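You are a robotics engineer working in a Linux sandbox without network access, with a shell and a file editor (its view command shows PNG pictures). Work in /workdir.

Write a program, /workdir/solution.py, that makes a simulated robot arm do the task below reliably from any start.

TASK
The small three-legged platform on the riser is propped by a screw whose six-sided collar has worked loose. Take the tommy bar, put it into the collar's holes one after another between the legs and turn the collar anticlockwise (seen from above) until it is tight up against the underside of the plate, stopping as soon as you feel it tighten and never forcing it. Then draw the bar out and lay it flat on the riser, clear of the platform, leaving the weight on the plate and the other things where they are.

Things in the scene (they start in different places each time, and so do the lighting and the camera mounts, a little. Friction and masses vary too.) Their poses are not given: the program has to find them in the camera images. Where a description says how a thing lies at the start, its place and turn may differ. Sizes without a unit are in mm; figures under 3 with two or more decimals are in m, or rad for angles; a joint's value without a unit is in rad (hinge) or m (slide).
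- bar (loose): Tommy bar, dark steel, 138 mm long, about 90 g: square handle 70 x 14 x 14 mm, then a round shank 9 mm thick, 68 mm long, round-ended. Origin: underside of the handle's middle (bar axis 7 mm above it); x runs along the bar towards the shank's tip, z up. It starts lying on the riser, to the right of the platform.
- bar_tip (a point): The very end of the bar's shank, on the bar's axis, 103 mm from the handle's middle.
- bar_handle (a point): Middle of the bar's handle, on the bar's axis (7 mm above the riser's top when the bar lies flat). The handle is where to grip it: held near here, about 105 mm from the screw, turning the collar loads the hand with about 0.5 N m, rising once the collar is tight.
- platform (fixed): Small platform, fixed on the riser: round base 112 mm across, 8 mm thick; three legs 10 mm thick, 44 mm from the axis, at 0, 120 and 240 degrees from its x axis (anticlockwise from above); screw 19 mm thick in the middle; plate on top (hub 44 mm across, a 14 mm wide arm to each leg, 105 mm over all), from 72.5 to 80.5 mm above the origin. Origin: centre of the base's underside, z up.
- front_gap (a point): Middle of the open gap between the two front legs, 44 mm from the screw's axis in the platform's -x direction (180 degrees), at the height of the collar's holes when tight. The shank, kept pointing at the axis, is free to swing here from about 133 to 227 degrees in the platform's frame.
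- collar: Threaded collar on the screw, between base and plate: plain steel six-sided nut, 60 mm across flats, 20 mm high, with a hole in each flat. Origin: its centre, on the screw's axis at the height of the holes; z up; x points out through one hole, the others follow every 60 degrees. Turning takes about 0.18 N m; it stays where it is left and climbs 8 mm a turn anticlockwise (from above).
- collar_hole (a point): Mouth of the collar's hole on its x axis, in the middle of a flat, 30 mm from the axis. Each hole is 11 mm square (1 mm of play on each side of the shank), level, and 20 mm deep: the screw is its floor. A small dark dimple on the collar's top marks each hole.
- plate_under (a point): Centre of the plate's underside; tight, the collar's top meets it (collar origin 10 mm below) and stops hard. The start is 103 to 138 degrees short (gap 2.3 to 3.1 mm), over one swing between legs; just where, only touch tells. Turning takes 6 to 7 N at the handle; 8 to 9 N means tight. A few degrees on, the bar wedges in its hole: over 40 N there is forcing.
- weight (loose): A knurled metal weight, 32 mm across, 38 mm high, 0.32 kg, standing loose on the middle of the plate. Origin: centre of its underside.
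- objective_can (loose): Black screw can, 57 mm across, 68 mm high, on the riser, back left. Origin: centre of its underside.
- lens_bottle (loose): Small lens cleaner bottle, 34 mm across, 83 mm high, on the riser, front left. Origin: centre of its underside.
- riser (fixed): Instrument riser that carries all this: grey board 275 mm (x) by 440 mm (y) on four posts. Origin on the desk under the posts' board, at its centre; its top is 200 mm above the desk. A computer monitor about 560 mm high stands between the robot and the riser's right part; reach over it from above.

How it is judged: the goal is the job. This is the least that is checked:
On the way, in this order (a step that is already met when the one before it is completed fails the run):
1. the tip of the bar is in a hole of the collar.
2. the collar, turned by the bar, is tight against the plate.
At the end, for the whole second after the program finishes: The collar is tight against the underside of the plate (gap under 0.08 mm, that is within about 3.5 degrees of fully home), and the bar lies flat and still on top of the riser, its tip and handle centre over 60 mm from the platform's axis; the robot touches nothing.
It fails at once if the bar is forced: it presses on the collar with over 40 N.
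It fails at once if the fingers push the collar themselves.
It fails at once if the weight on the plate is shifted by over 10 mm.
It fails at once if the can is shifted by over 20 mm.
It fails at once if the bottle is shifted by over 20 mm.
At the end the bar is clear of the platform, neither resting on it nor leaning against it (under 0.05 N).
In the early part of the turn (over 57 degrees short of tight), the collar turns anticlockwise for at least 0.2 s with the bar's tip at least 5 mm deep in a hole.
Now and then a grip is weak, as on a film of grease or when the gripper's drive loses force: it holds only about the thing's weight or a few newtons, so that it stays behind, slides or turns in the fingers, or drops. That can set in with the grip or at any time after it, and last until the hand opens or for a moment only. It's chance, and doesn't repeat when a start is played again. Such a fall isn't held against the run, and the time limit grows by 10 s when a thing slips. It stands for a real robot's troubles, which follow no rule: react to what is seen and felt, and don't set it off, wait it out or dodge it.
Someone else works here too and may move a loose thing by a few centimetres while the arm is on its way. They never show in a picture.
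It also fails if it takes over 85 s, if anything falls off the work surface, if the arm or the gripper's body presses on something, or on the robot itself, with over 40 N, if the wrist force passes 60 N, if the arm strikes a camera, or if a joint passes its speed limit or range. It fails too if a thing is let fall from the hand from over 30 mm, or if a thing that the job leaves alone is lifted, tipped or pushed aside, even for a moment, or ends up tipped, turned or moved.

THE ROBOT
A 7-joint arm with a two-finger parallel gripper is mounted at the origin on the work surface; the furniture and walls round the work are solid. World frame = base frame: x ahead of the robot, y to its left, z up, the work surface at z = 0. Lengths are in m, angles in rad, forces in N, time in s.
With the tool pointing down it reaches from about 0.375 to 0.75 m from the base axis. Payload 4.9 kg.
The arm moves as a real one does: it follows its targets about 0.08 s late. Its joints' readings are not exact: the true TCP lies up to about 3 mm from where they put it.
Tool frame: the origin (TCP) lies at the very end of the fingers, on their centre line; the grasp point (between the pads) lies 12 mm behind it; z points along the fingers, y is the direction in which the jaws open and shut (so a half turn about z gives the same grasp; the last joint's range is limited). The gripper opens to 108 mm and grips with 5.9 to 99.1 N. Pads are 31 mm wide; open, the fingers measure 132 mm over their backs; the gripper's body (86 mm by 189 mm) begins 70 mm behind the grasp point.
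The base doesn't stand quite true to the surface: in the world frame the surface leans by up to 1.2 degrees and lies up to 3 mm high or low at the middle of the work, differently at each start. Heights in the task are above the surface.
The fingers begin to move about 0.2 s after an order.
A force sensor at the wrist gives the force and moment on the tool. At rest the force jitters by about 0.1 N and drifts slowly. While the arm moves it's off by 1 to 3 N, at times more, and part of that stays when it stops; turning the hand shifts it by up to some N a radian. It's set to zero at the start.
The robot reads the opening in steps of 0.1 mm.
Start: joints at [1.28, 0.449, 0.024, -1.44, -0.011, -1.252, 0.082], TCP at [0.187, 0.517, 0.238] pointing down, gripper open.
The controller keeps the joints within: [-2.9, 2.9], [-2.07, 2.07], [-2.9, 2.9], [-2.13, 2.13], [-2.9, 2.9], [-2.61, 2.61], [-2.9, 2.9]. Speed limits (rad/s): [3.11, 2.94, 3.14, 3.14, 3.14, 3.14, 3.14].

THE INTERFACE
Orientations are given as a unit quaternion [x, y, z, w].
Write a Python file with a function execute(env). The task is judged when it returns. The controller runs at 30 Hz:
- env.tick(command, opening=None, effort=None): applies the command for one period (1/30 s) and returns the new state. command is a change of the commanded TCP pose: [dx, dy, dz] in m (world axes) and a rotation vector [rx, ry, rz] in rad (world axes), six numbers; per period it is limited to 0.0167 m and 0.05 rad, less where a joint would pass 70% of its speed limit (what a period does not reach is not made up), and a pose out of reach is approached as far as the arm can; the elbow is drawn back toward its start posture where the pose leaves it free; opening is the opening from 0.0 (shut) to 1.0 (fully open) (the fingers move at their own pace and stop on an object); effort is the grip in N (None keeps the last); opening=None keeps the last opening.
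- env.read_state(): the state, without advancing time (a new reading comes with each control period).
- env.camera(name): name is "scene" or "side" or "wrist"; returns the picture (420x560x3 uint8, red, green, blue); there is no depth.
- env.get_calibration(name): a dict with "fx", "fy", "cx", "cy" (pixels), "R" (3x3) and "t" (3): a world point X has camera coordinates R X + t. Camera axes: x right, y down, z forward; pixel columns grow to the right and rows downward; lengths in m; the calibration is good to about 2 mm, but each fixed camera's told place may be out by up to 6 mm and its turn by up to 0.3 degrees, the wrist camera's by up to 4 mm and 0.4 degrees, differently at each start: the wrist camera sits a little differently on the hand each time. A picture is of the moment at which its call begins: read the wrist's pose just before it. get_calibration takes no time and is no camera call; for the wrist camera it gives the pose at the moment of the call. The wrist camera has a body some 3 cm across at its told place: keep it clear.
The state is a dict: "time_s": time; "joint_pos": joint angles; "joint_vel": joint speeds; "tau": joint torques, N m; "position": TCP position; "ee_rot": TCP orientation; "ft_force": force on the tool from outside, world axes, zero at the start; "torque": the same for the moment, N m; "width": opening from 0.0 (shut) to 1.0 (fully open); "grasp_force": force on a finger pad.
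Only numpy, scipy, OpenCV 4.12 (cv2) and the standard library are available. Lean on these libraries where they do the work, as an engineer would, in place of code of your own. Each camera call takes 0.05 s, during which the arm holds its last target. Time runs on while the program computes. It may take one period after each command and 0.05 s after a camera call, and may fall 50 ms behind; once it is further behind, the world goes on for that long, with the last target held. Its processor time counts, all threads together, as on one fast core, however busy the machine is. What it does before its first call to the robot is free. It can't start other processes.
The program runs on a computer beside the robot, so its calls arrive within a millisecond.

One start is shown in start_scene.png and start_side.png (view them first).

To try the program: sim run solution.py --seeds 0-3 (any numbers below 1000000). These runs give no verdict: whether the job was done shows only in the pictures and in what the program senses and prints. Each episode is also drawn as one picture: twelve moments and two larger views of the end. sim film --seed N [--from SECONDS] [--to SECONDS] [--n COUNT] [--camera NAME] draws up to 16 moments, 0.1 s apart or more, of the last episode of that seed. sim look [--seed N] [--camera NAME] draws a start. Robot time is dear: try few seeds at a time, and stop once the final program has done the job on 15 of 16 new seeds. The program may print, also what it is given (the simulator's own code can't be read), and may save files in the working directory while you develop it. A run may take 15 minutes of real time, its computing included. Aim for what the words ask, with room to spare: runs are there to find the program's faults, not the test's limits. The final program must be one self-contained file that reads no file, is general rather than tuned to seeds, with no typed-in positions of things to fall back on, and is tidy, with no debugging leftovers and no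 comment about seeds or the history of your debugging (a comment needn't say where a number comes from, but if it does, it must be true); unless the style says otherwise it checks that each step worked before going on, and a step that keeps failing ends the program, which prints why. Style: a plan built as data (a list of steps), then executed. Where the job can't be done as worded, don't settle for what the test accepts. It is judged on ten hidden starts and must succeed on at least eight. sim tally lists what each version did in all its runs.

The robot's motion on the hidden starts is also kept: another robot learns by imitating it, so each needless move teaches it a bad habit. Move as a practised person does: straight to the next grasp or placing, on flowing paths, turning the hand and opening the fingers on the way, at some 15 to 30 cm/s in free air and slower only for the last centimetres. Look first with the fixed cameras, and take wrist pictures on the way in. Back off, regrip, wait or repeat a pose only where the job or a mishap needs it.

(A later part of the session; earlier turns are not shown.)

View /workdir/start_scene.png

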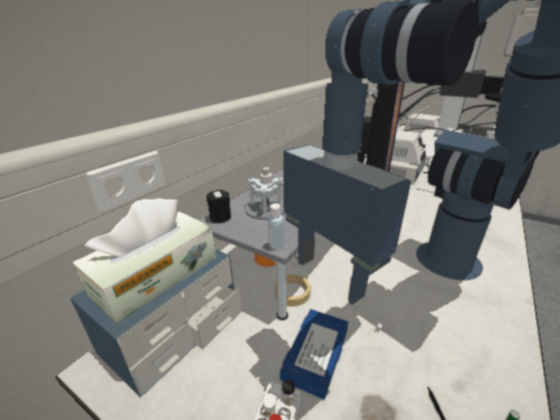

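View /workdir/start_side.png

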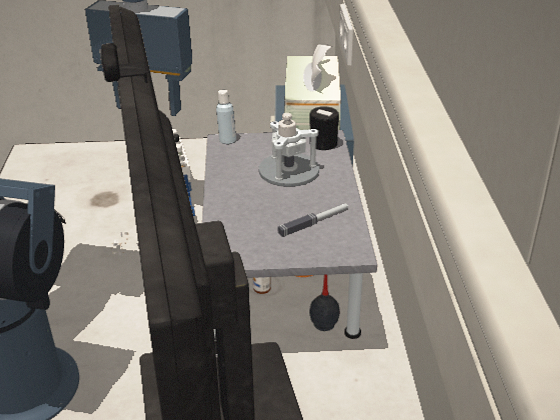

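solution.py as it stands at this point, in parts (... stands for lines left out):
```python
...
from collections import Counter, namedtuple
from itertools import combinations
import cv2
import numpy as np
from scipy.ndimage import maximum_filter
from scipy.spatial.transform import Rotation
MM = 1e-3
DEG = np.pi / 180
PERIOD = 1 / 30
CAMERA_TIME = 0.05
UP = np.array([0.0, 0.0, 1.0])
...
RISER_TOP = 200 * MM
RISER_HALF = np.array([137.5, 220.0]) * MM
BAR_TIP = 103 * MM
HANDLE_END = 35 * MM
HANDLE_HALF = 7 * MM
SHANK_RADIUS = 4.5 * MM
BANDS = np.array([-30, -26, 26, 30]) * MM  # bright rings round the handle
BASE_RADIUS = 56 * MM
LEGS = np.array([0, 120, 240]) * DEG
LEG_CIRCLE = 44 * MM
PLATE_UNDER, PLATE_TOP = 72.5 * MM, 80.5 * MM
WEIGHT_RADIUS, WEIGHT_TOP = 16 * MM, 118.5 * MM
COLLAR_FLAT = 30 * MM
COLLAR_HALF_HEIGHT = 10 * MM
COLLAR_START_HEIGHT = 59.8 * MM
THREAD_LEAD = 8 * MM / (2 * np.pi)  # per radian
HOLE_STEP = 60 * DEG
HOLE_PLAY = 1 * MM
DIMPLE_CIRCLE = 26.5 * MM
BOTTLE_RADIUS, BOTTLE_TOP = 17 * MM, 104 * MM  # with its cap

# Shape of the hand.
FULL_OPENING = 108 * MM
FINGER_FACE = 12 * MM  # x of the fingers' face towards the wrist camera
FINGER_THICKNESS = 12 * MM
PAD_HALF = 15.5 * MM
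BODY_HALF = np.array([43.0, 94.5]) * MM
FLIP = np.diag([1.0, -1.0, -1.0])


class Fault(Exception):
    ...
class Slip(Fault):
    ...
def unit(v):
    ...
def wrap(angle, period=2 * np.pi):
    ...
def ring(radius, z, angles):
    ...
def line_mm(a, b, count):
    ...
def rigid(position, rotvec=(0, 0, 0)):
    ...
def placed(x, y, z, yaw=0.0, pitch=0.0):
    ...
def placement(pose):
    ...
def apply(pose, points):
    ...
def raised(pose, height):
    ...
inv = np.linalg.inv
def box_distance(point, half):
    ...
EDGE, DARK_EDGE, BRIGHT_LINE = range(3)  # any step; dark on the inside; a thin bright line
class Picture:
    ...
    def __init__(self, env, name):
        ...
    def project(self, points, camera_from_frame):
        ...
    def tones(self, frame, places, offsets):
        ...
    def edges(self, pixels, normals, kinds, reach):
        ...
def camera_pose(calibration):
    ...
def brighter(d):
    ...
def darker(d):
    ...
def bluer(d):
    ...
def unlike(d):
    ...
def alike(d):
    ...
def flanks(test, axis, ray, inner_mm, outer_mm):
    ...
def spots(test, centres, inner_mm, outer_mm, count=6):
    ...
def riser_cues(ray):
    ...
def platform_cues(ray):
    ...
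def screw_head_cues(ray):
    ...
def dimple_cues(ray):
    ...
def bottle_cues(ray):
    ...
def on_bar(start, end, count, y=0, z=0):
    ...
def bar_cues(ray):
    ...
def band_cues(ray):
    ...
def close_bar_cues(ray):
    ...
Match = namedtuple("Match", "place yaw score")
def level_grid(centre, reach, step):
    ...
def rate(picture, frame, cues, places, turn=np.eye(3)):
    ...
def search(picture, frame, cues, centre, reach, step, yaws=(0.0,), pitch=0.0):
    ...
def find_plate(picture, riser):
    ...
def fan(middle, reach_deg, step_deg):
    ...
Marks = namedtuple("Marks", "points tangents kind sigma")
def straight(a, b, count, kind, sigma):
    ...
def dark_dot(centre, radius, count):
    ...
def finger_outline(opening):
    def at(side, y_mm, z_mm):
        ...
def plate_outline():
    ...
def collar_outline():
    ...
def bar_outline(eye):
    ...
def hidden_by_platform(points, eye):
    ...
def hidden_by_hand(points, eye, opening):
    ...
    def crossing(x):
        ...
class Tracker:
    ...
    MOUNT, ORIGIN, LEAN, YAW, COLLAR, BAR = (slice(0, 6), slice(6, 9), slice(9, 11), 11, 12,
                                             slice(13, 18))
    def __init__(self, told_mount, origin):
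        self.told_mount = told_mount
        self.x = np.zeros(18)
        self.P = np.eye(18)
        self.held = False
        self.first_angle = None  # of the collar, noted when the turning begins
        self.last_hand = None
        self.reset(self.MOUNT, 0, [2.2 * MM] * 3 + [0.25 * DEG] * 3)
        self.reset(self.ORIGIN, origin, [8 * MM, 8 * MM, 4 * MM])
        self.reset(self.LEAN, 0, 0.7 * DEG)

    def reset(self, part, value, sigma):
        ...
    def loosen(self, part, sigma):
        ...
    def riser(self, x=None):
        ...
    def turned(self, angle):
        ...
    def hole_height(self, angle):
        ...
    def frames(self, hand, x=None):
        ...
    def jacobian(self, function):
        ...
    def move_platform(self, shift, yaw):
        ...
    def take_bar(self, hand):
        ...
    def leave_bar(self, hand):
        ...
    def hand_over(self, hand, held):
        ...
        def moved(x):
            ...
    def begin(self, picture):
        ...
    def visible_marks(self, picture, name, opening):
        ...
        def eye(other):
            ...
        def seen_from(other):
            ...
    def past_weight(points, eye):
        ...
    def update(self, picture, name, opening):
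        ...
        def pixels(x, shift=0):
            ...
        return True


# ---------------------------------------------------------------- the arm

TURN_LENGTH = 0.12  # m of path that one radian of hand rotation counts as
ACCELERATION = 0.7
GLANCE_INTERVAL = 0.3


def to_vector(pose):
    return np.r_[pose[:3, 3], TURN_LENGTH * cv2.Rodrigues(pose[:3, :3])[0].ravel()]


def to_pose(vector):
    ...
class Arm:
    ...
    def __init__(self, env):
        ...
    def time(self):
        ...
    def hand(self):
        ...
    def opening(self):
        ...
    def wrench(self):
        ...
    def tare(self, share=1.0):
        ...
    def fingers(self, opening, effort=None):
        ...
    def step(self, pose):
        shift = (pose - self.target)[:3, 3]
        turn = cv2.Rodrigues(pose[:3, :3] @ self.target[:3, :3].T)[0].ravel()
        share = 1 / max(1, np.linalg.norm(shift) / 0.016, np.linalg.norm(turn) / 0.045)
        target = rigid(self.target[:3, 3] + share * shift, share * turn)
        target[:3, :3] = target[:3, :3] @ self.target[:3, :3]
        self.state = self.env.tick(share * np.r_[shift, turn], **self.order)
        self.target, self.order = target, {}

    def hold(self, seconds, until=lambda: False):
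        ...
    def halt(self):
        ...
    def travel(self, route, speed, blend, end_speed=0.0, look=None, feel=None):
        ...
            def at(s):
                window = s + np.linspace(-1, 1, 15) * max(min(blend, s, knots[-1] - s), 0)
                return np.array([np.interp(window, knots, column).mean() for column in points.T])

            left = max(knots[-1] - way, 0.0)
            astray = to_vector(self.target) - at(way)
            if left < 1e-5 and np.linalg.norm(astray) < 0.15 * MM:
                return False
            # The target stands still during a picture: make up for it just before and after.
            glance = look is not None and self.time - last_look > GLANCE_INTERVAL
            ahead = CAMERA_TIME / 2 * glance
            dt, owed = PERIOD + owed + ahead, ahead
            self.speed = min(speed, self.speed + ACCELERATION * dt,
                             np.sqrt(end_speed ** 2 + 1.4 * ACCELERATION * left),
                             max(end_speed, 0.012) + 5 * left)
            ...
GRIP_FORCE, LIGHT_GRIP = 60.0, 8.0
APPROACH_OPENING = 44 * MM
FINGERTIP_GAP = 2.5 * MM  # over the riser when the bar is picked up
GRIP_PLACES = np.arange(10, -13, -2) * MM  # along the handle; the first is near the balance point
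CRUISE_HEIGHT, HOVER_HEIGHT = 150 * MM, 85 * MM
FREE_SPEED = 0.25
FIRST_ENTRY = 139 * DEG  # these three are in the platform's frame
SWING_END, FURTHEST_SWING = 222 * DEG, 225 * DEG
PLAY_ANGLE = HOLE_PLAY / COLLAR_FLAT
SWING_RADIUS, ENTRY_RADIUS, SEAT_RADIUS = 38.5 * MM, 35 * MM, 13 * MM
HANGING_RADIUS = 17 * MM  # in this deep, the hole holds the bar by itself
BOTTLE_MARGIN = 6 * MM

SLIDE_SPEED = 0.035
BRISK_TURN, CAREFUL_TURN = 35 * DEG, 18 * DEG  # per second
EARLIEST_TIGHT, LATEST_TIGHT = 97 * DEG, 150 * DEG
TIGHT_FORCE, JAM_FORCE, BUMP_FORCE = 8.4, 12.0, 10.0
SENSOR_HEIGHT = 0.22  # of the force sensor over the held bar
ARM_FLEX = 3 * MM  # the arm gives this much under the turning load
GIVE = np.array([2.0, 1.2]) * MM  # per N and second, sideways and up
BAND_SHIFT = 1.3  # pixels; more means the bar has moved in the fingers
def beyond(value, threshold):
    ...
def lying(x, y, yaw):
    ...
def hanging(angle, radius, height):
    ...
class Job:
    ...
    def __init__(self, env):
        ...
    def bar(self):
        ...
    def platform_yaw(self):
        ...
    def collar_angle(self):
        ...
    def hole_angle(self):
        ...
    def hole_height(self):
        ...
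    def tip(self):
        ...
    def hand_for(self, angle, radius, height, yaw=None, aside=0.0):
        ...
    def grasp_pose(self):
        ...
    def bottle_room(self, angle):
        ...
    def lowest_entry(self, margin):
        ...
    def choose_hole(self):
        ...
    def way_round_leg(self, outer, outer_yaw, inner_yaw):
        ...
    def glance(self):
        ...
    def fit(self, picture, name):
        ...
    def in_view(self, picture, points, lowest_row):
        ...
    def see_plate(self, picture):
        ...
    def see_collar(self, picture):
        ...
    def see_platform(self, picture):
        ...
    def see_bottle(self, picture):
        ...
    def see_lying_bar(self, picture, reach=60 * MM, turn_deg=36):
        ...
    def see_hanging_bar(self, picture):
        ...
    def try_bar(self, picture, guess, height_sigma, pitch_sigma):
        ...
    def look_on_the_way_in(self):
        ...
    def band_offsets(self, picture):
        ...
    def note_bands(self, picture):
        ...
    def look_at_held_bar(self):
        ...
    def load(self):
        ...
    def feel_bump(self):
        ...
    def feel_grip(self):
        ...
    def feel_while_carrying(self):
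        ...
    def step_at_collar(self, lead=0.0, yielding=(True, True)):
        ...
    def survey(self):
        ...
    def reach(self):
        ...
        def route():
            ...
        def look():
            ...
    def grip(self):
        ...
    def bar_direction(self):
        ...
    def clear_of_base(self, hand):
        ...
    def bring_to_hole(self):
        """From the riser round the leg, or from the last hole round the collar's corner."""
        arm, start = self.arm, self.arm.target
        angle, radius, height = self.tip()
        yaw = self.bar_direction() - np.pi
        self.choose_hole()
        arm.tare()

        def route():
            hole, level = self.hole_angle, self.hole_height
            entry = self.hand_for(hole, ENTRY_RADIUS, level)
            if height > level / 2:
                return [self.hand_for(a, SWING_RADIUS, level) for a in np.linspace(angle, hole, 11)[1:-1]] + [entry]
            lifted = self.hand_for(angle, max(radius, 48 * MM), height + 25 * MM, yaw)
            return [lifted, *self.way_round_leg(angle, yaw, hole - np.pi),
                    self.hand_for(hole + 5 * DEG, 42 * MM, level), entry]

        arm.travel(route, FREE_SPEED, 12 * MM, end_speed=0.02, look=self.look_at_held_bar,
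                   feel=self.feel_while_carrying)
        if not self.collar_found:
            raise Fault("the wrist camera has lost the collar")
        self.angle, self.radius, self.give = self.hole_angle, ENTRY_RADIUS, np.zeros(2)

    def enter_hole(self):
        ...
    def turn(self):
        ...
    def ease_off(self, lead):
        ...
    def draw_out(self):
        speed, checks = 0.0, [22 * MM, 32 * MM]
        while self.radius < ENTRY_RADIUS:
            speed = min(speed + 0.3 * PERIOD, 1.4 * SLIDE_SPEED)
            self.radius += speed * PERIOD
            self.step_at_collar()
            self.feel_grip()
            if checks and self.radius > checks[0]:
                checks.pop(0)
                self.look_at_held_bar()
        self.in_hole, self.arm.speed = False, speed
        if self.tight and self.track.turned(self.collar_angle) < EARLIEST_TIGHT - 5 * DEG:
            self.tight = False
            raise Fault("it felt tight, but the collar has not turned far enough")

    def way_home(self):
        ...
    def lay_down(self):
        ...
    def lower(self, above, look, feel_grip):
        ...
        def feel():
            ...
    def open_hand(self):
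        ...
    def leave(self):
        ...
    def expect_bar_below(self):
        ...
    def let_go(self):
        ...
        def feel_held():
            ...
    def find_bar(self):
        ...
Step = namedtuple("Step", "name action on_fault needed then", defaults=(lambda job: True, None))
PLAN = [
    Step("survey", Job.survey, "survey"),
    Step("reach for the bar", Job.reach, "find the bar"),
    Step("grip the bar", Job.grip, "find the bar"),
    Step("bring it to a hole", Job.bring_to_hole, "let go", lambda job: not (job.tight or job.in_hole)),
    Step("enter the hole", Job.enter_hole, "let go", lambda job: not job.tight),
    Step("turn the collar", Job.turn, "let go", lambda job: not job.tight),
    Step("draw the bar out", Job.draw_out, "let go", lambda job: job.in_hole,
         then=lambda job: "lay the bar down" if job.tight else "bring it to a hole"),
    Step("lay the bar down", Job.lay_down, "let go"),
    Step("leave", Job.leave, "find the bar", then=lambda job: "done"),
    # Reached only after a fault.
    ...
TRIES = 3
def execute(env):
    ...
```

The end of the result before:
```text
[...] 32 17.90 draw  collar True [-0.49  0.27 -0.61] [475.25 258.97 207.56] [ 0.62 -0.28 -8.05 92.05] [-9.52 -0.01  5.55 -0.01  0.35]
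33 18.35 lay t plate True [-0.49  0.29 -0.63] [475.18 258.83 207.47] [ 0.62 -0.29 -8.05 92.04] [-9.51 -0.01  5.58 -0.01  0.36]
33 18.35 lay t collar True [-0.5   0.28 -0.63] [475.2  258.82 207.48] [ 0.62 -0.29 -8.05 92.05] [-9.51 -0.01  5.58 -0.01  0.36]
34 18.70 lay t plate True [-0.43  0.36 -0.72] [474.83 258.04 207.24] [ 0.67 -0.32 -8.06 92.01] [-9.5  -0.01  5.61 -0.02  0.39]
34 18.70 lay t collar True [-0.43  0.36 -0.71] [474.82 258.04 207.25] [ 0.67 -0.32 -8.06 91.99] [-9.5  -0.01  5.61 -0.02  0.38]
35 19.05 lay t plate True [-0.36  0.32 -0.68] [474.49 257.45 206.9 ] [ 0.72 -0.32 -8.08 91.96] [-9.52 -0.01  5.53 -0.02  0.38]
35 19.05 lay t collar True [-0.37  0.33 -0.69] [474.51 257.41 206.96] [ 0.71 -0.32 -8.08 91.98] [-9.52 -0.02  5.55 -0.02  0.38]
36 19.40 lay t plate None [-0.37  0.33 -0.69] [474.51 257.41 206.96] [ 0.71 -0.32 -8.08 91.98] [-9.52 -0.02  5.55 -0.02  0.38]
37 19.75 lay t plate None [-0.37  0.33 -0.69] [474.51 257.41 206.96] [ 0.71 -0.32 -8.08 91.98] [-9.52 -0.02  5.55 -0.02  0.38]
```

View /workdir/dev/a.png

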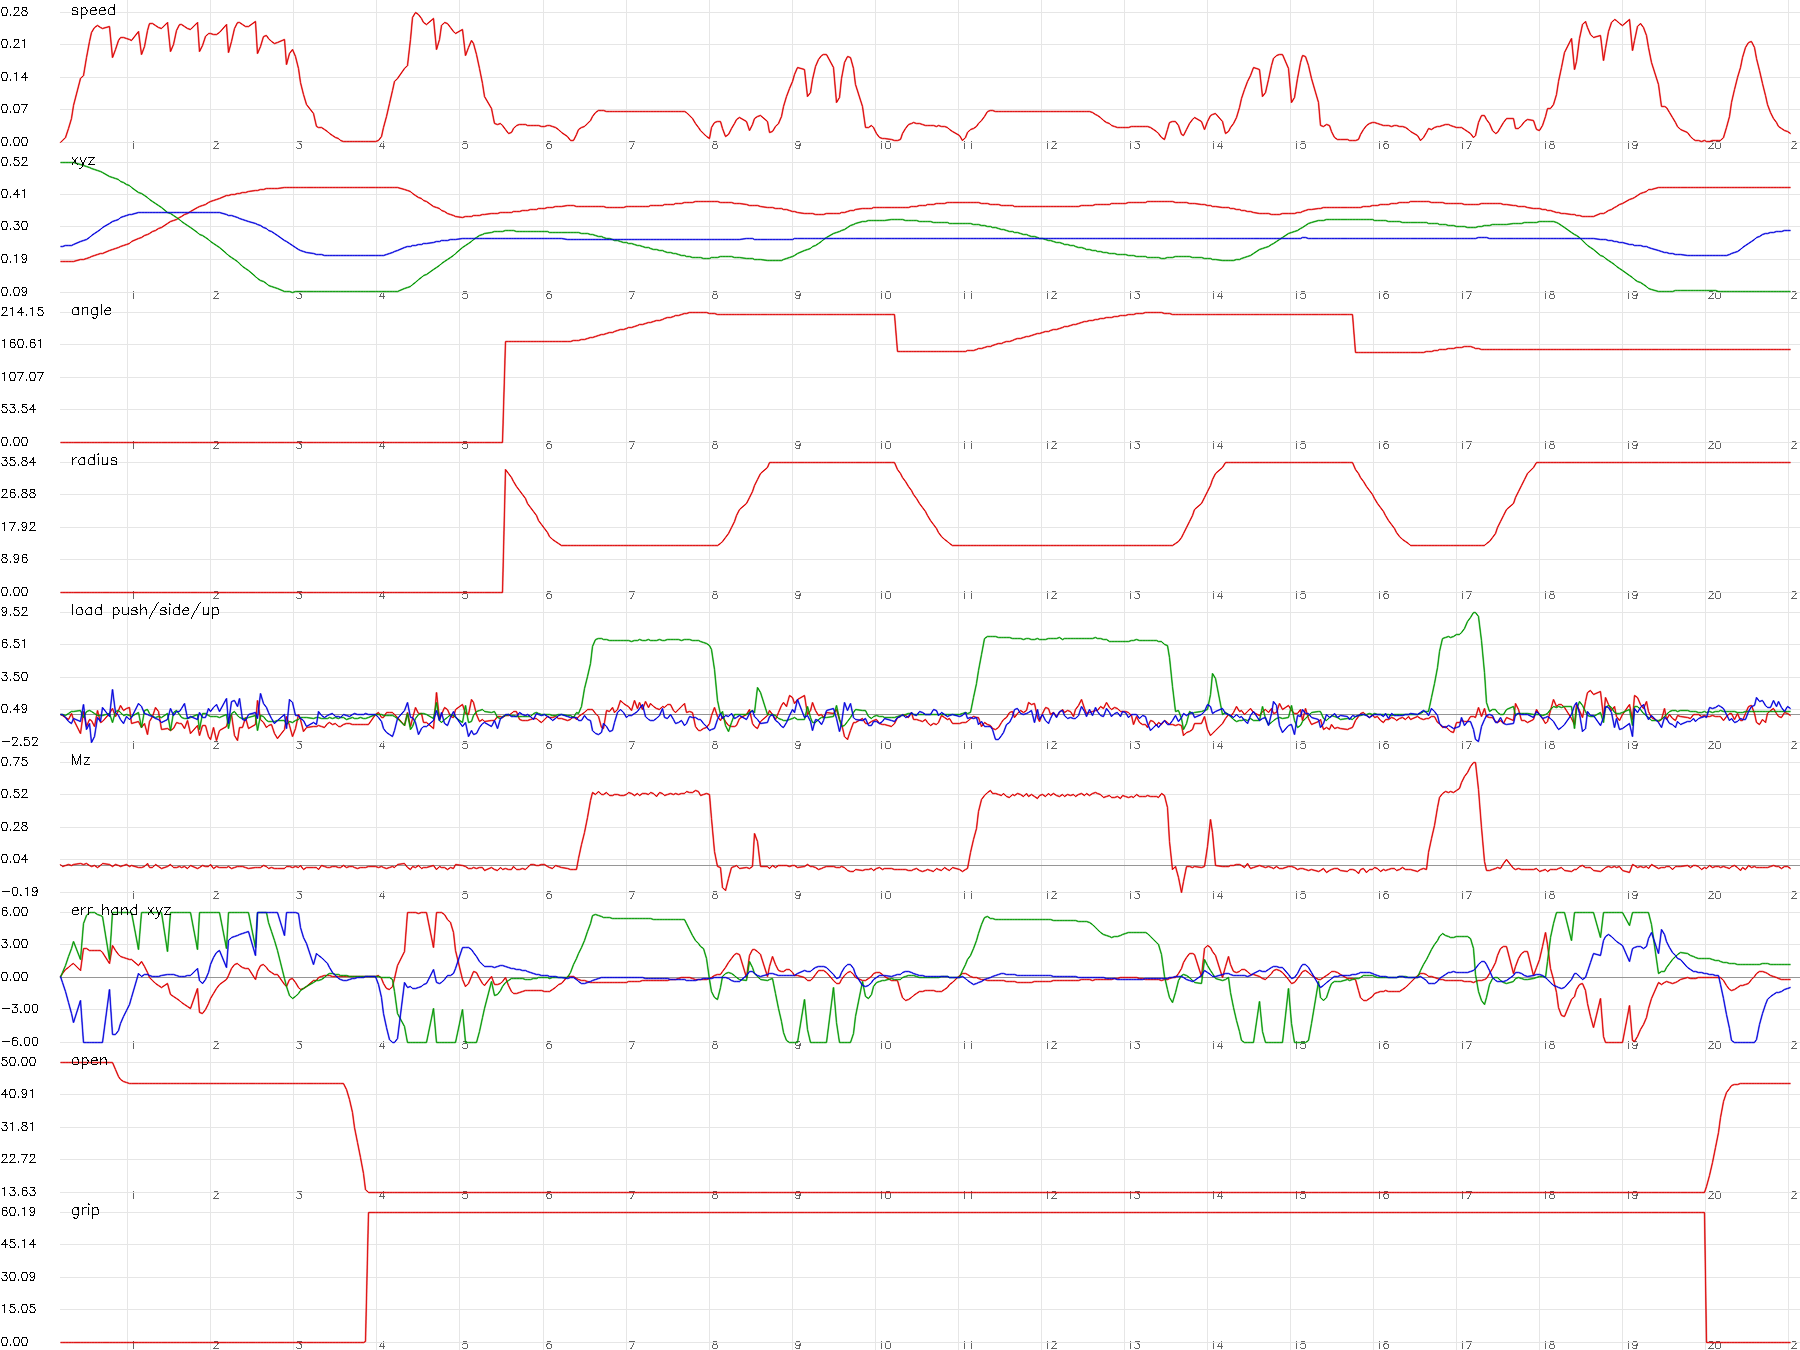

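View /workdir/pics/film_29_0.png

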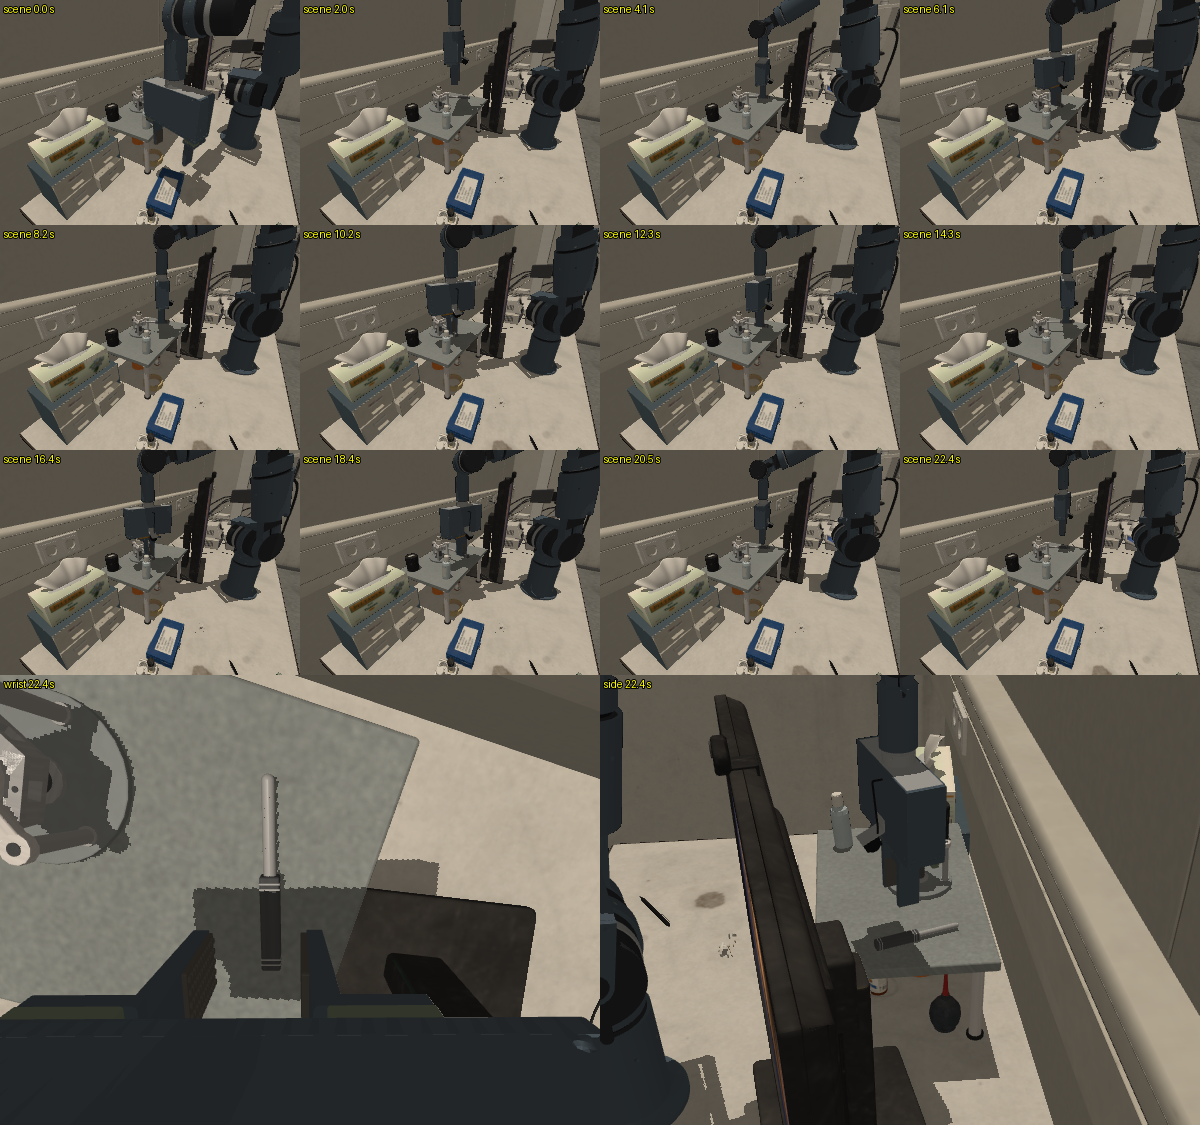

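```bash
cd /workdir; cat > dev/mount.py <<'E'
import sys,pickle,glob,numpy as np
np.set_printoptions(precision=2,suppress=True,linewidth=200)
for k in sys.argv[1:]:
    log,pics,ev,bands=pickle.load(open(f'dev/r_{k}.pkl','rb'));A=[];b=[]
    for i,n,r,x in ev:
        if n=='collar' and r and pics[i][1][:4] in('ente','draw'):
            R=np.array(pics[i][3]['R']);psi=np.arctan2(-R[1,1],-R[1,0]);c,s=np.cos(psi),np.sin(psi)
            A+=[[1,0,-c,s],[0,1,-s,-c]];b+=list(x[6:8]*1e3)
    s,res=np.linalg.lstsq(np.array(A),np.array(b),rcond=None)[:2];print(k,s,np.sqrt(res/len(b)),'mount',x[:3]*1e3,x[3:6]*57.3)
E
python3 dev/mount.py 4149349 4247135
```

```text
4149349 [477.21 257.08   2.82  -0.69] [0.16] mount [-0.41  0.36 -0.72] [0.27 0.13 0.49]
4247135 [494.55 253.09   2.77  -0.68] [0.11] mount [ 4.11  1.15 -1.02] [ 0.3  -0.12  0.36]
```

```bash
cd /workdir; python3 - <<'E'
s=open('solution.py').read()
def rep(a,b):
    global s
    assert s.count(a)==1,(a,s.count(a));s=s.replace(a,b)
rep("FINGER_FACE = 12 * MM","FINGER_FACE = 14.8 * MM")
rep("[2.2 * MM] * 3 + [0.25 * DEG] * 3","[2.8 * MM] * 3 + [0.3 * DEG] * 3")
rep("""        share = 1 / max(1, np.linalg.norm(shift) / 0.016, np.linalg.norm(turn) / 0.045)
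""","""        # Stay under the controller's limits, as what it cuts off is lost.
        length, angle = np.linalg.norm(shift), np.linalg.norm(turn)
        share = 1 / max(1, length / 0.016, angle / 0.048, (length / 0.36 + angle) / 0.066)
""")
rep("GLANCE_INTERVAL = 0.3","GLANCE_INTERVAL = 0.33")
rep("max(end_speed, 0.012) + 5 * left)","max(end_speed, 0.012) + 6.5 * left)")
rep("""        speed, checks = 0.0, [22 * MM, 32 * MM]
""","""        speed, checked = 0.0, False
""")
rep("""            if checks and self.radius > checks[0]:
                checks.pop(0)
""","""            if not checked and self.radius > COLLAR_FLAT:
                checked = True
""")
rep("CAREFUL_TURN = 35 * DEG, 18 * DEG","CAREFUL_TURN = 35 * DEG, 16 * DEG")
rep("end_speed=0.02,","end_speed=0.025,")
open('solution.py','w').write(s)
E
sim run dev/rec.py --seeds 2-5 | tee dev/last.log; python3 dev/mount.py $(grep -o 'key [0-9]*' dev/last.log | cut -d' ' -f2)
```

```text
seed 2: ran (18.8 s, 0.05 s of it while the program computed)
  peaks (forces smoothed over 0.04 s; joint_speed as a share of its limit): {'wrist_N': 10.07, 'joint_speed': 0.58}; upsets: ['bar was moved 19 mm at 2.1 s']
  printed:
      0.0 survey 
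      3.3 reach  plat [439. 225. 202.] yaw -6 bottle [362. 416.] bar [  25.9 -141.     7.    24.     0. ]
      3.8 grip   [-10.3  -0.1   3.9  -0.1  -0.1]
      5.9 bring  hole 155 room 88
      6.6 enter  max [1.2 0.1 0.7] give [0. 0.]
      9.1 turn   med 6.9 max [2.  7.  2.2] turned 65
      9.6 draw   max [1.7 0.9 0.7] give [-0.1 -0.2] collar-bar 0.9 found True
     10.9 bring  hole 160 room 99
     11.6 enter  max [0.6 0.1 0.7] give [0. 0.]
     14.3 turn   med 6.8 max [ 2.  11.1  2.4] turned 116 TIGHT
     14.9 draw   max [1.4 1.3 0.7] give [-0.1 -0.1] collar-bar 1.0 found True
     16.6 lay    maxF [4.5 1.6 1.4]
     17.4 leave  
    Done: the collar tightened after 113 degrees and the bar lies on the riser.
    key 4358156 bands max 0.06 misfits [(7, 'bar'), (8, 'plate'), (24, 'plate'), (24, 'collar'), (24, 'collar')]
seed 3: ran (25.68 s, 0.12 s of it while the program computed)
  peaks (forces smoothed over 0.04 s; joint_speed as a share of its limit): {'wrist_N': 9.29, 'joint_speed': 0.55}; upsets: ['bar was moved 25 mm at 1.5 s']
  printed:
      0.0 survey 
      3.3 reach  plat [497. 310. 202.] yaw 5 bottle [314. 459.] bar [ -76.1 -168.9    6.9   20.6   -0. ]
      3.8 grip   [-9.7 -0.1  4.1 -0.  -0. ]
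      4.4 bring  hole 175 room 118
    4.4 s, bring it to a hole: the grip has gone weak
      5.2 let    maxF [1.  1.5 2.1]
    5.2 s, let go: the bar cannot be laid down
      6.4 find   
      7.3 reach  plat [497. 311. 202.] yaw 5 bottle [314. 459.] bar [ -76.2 -169.7    7.    20.4    0. ]
      7.8 grip   [-9.9 -0.   4.3  0.  -0. ]
      9.1 bring  hole 175 room 117
      9.8 enter  max [0.6 0.3 1.7] give [ 0. -0.]
     11.7 turn   med 6.8 max [2.1 7.  2.2] turned 46
     12.3 draw   max [1.  0.2 1.1] give [ 0.  -0.2] collar-bar 0.2 found True
     13.6 bring  hole 159 room 79
     14.3 enter  max [0.6 0.1 1. ] give [0. 0.]
     16.9 turn   med 6.9 max [1.6 7.1 1.2] turned 106
     17.5 draw   max [1.5 0.2 0.8] give [0. 0.] collar-bar 0.6 found True
     18.8 bring  hole 159 room 80
     19.5 enter  max [0.7 0.1 0.7] give [0. 0.]
     21.3 turn   med 6.9 max [ 1.8 10.   1.8] turned 126 TIGHT
     21.9 draw   max [1.1 1.  2.1] give [ 0.  -0.1] collar-bar 0.1 found True
     23.5 lay    maxF [4.3 1.4 1.5]
     24.3 leave  
    Done: the collar tightened after 123 degrees and the bar lies on the riser.
    key 4410369 bands max 0.02 misfits []
seed 4: ran (19.57 s, 0.12 s of it while the program computed)
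  peaks (forces smoothed over 0.04 s; joint_speed as a share of its limit): {'wrist_N': 10.02, 'joint_speed': 0.56}
  printed:
      0.0 survey 
      3.4 reach  plat [493. 244. 206.] yaw -6 bottle [304. 457.] bar [ -12.8 -167.5    7.    45.7   -0. ]
      3.9 grip   [-10.   -0.1   4.3  -0.1  -0. ]
      6.0 bring  hole 143 room 93
      6.7 enter  max [0.5 0.1 0.5] give [0. 0.]
      9.5 turn   med 7.0 max [3.1 7.4 1.4] turned 77
     10.1 draw   max [1.9 0.2 0.4] give [ 0. -0.] collar-bar 0.5 found True
     11.4 bring  hole 159 room 115
     12.1 enter  max [1.  0.1 0.8] give [0. 0.]
     15.1 turn   med 6.7 max [ 2.1 10.9  1.3] turned 128 TIGHT
     15.7 draw   max [1.  0.5 0.8] give [-0.  0.] collar-bar 0.4 found True
     17.4 lay    maxF [2.8 1.1 1.4]
     18.1 leave  
    Done: the collar tightened after 125 degrees and the bar lies on the riser.
    key 4422867 bands max 0.07 misfits []
seed 5: ran (28.49 s, 0.28 s of it while the program computed)
  peaks (forces smoothed over 0.04 s; joint_speed as a share of its limit): {'wrist_N': 9.32, 'joint_speed': 0.56}
  printed:
      0.0 survey 
      3.0 reach  plat [504. 261. 202.] yaw -2 bottle [373. 388.] bar [ -51.7 -155.7    7.    37.8    0. ]
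    3.0 s, reach for the bar: the bar is not where it was
      3.9 find   
      4.8 reach  plat [505. 261. 202.] yaw -2 bottle [373. 388.] bar [ -52.  -156.     7.    38.1   -0. ]
      5.3 grip   [-9.9  0.   4.3  0.  -0. ]
      6.8 bring  hole 171 room 62
      7.5 enter  max [0.7 0.3 1. ] give [0. 0.]
      9.5 turn   med 7.1 max [1.6 7.3 1.5] turned 50
     10.1 draw   max [1.3 0.4 1.1] give [0. 0.] collar-bar 1.9 found True
     11.4 bring  hole 161 room 39
     12.1 enter  max [0.8 0.2 0.6] give [0. 0.]
     14.8 turn   med 7.1 max [1.4 7.4 1.5] turned 110
     15.4 draw   max [1.5 0.4 0.6] give [ 0. -0.] collar-bar 1.5 found True
     16.7 bring  hole 160 room 38
     17.4 enter  max [1.  0.2 0.7] give [0. 0.]
     18.9 turn   med 7.0 max [1.  9.8 2.3] turned 127 TIGHT
     19.5 draw   max [0.9 0.9 2.2] give [ 0.  -0.2] collar-bar 0.8 found True
     21.3 lay    maxF [4.2 1.2 1.9]
     22.1 leave  
    22.1 s, leave: the bar does not show on the riser
     23.3 find   
     24.8 reach  plat [505. 261. 202.] yaw -2 bottle [373. 388.] bar [ -52.5 -155.6    6.9   38.6    0. ]
     25.3 grip   [-10.2   0.    4.    0.   -0.1]
     26.3 lay    maxF [1.2 0.6 6.2]
     27.1 leave  
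    Done: the collar tightened after 124 degrees and the bar lies on the riser.
    key 4215090 bands max 0.03 misfits [(8, 'bar'), (32, 'bar'), (33, 'bar')]
seed 2 drawn, picture: /workdir/pics/film_33_2.png
seed 3 drawn, picture: /workdir/pics/film_33_3.png
seed 4 drawn, picture: /workdir/pics/film_33_4.png
seed 5 drawn, picture: /workdir/pics/film_33_5.png
4 run
4358156 [440.22 224.39   0.28  -0.67] [0.05] mount [ 1.17 -3.33 -2.14] [ 0.03 -0.34  0.06]
4410369 [498.45 309.82   0.12  -0.58] [0.1] mount [ 1.01 -0.67  0.73] [ 0.12 -0.04  0.29]
4422867 [493.32 244.5    0.29  -0.42] [0.03] mount [ 1.43  1.12 -3.86] [ 0.11 -0.14  0.45]
4215090 [505.73 261.05   0.19  -0.41] [0.04] mount [ 0.38  2.99 -2.17] [ 0.17 -0.16  0.12]
```

```bash
cd /workdir; python3 - <<'E'
import pickle,numpy as np,cv2
np.set_printoptions(precision=2,suppress=True,linewidth=200)
L=lambda k:pickle.load(open(f'dev/r_{k}.pkl','rb'))
log,pics,ev,b=L(4410369)
for l in log:
    s=l[1]
    if 4.0<s['time_s']<5.7: print('%.2f'%s['time_s'],l[0][:5],s['position']*1e3,s['ft_force'],s['torque'],'%.1f %.1f'%(s['width']*108,s['grasp_force']))
ims=[pics[i][4] for i in (3,4,5,6)]
p=L(4422867)[1];ims+=[p[i][4] for i in (3,4,5,6)]
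p=L(4215090)[1];ims+=[p[i][4] for i in (7,8,32,33)]
p=L(4358156)[1];ims+=[p[i][4] for i in (7,8,23,24)]
cv2.imwrite('dev/b.png',np.vstack([np.hstack(ims[i:i+4]) for i in range(0,16,4)])[:,:,::-1])
E
```

View /workdir/dev/b.png

```text
4.01 bring [430.   144.2  204.07] [ 0.22 -0.77 -1.84] [-0.02  0.02 -0.  ] 13.6 60.0
4.04 bring [429.59 144.03 205.85] [ 0.24 -0.79 -2.15] [-0.05  0.04  0.01] 13.6 60.0
4.08 bring [429.44 144.   208.6 ] [-0.28 -0.68 -2.23] [-0.04  0.04 -0.01] 13.6 60.0
4.11 bring [429.47 144.09 212.27] [ 0.42 -0.67 -1.68] [-0.05  0.02  0.  ] 13.6 60.0
4.14 bring [429.55 144.44 216.62] [ 0.85 -0.98 -2.11] [-0.06 -0.    0.01] 13.6 60.0
4.17 bring [429.46 145.24 221.21] [ 1.42 -1.31 -0.99] [-0.16 -0.07 -0.  ] 13.6 60.0
4.21 bring [428.82 147.02 225.56] [ 3.15 -2.73 -0.46] [-0.28 -0.14  0.01] 13.6 60.0
4.29 bring [422.65 159.99 233.75] [0.95 0.43 0.74] [0.09 0.05 0.02] 13.6 60.0
4.33 bring [419.72 165.77 235.63] [ 1.98 -2.46 -1.84] [-0.2  -0.1  -0.02] 13.6 60.0
4.36 bring [415.98 172.46 237.53] [ 0.83 -2.98 -1.46] [-0.15 -0.03 -0.02] 13.6 60.0
4.39 bring [411.83 180.06 239.5 ] [-0.01 -1.12 -0.86] [-0.11  0.03 -0.01] 13.8 44.9
4.42 bring [407.76 187.96 241.57] [ 0.24 -0.05 -0.87] [-0.02  0.05 -0.01] 14.0 14.3
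4.46 let g [403.9  195.74 243.64] [-1.87  2.33  0.59] [ 0.23  0.2  -0.05] 14.0 7.6
4.54 let g [402.98 200.02 245.21] [-0.45  1.58 -0.84] [ 0.12  0.05 -0.01] 13.5 60.0
4.58 let g [404.36 197.07 244.94] [ 0.1   0.12 -0.22] [-0.01  0.02 -0.01] 13.5 60.0
4.61 let g [405.59 193.95 244.48] [ 0.44 -0.63 -0.58] [-0.09  0.02  0.  ] 13.5 60.0
4.64 let g [406.71 191.15 243.86] [-0.42  0.07 -0.53] [-0.04  0.03 -0.  ] 13.5 60.0
4.67 let g [407.88 188.57 243.05] [-0.05  0.34 -0.65] [-0.    0.06 -0.01] 13.5 60.0
4.71 let g [409.29 185.73 242.09] [ 0.24  0.53 -0.71] [ 0.03  0.06 -0.  ] 13.5 60.0
4.74 let g [410.98 182.46 241.01] [-0.19  0.47 -1.15] [0.02 0.06 0.01] 13.5 60.0
4.78 let g [412.94 178.74 239.78] [-0.72  0.31 -0.93] [ 0.04  0.06 -0.01] 13.5 60.0
4.81 let g [415.17 174.54 238.37] [-0.57  0.87 -1.71] [0.04 0.05 0.  ] 13.5 60.0
4.84 let g [417.74 169.76 236.79] [-0.63  1.24 -2.19] [0.07 0.07 0.01] 13.5 60.0
4.88 let g [420.62 164.33 235.03] [ 0.22  1.48 -1.3 ] [0.03 0.05 0.01] 13.5 60.0
4.91 let g [423.66 158.59 233.06] [ 0.08  0.63 -1.15] [-0.06  0.01  0.01] 13.5 60.0
4.94 let g [426.53 153.11 230.71] [-0.15 -1.2  -0.65] [-0.14 -0.04 -0.  ] 13.5 60.0
4.97 let g [428.88 148.53 227.86] [ 0.57 -1.65 -0.31] [-0.18 -0.06 -0.01] 13.5 60.0
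5.01 let g [430.52 145.12 224.54] [ 1.31 -1.61 -0.51] [-0.16 -0.08 -0.01] 13.5 60.0
5.04 let g [431.46 142.8  220.92] [ 1.14 -1.7  -1.06] [-0.19 -0.07 -0.  ] 13.5 60.0
5.08 let g [431.73 141.61 217.23] [ 1.64 -2.35 -0.96] [-0.16 -0.04 -0.  ] 13.5 60.0
5.11 let g [431.52 141.42 213.75] [ 0.77 -2.05 -1.66] [-0.11 -0.03 -0.  ] 13.5 60.0
5.14 let g [431.09 141.89 210.75] [ 0.25 -0.73 -1.49] [-0.06  0.02 -0.01] 13.5 60.0
5.17 let g [430.71 142.58 208.35] [ 0.03 -0.91 -1.66] [-0.02  0.04  0.01] 13.5 60.0
5.21 let g [430.5  143.24 206.57] [-0.44 -0.67 -1.26] [-0.01  0.01 -0.01] 13.5 60.0
5.24 let g [430.55 143.76 205.48] [-2.96 -3.46 21.03] [-0.46  0.23 -0.03] 13.5 60.0
5.28 find  [430.63 144.25 204.77] [ 0.12 -1.19  3.38] [-0.17 -0.02 -0.03] 14.0 8.0
5.31 find  [430.63 144.48 204.65] [-0.2  -1.8   8.36] [-0.29 -0.08 -0.02] 13.5 60.0
5.34 find  [430.62 144.55 204.84] [ 0.49 -0.39  0.34] [-0.04 -0.08 -0.  ] 13.5 60.0
5.38 find  [430.4  144.61 205.01] [ 0.17 -0.3  -0.87] [-0.01  0.01 -0.01] 13.5 60.0
5.41 find  [430.28 144.6  205.16] [ 0.   -0.35 -0.88] [-0.02  0.04  0.  ] 13.5 60.0
5.44 find  [430.3  144.59 205.3 ] [ 0.05 -0.39 -0.76] [-0.03  0.03  0.01] 13.5 60.0
5.47 find  [430.38 144.57 205.41] [ 0.03 -0.31 -1.11] [-0.02  0.03 -0.  ] 13.5 60.0
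5.51 find  [430.51 144.56 205.53] [ 0.13 -0.4  -0.17] [-0.01  0.01 -0.  ] 15.2 0.0
5.54 find  [430.6  144.5  205.63] [ 0.28 -0.39 -0.3 ] [-0.04  0.02 -0.  ] 18.1 0.0
5.58 find  [430.72 144.46 205.74] [ 0.18 -0.38 -0.04] [-0.02  0.01 -0.01] 21.7 0.0
5.61 find  [430.81 144.4  205.83] [ 0.25 -0.33 -0.02] [-0.02 -0.01 -0.01] 25.8 0.0
5.64 find  [430.83 144.32 205.87] [ 0.28 -0.43 -0.24] [-0.03  0.    0.  ] 30.1 0.0
5.67 find  [430.71 144.2  205.99] [ 0.73 -0.19 -0.07] [ 0.   -0.04  0.  ] 34.3 0.0
```

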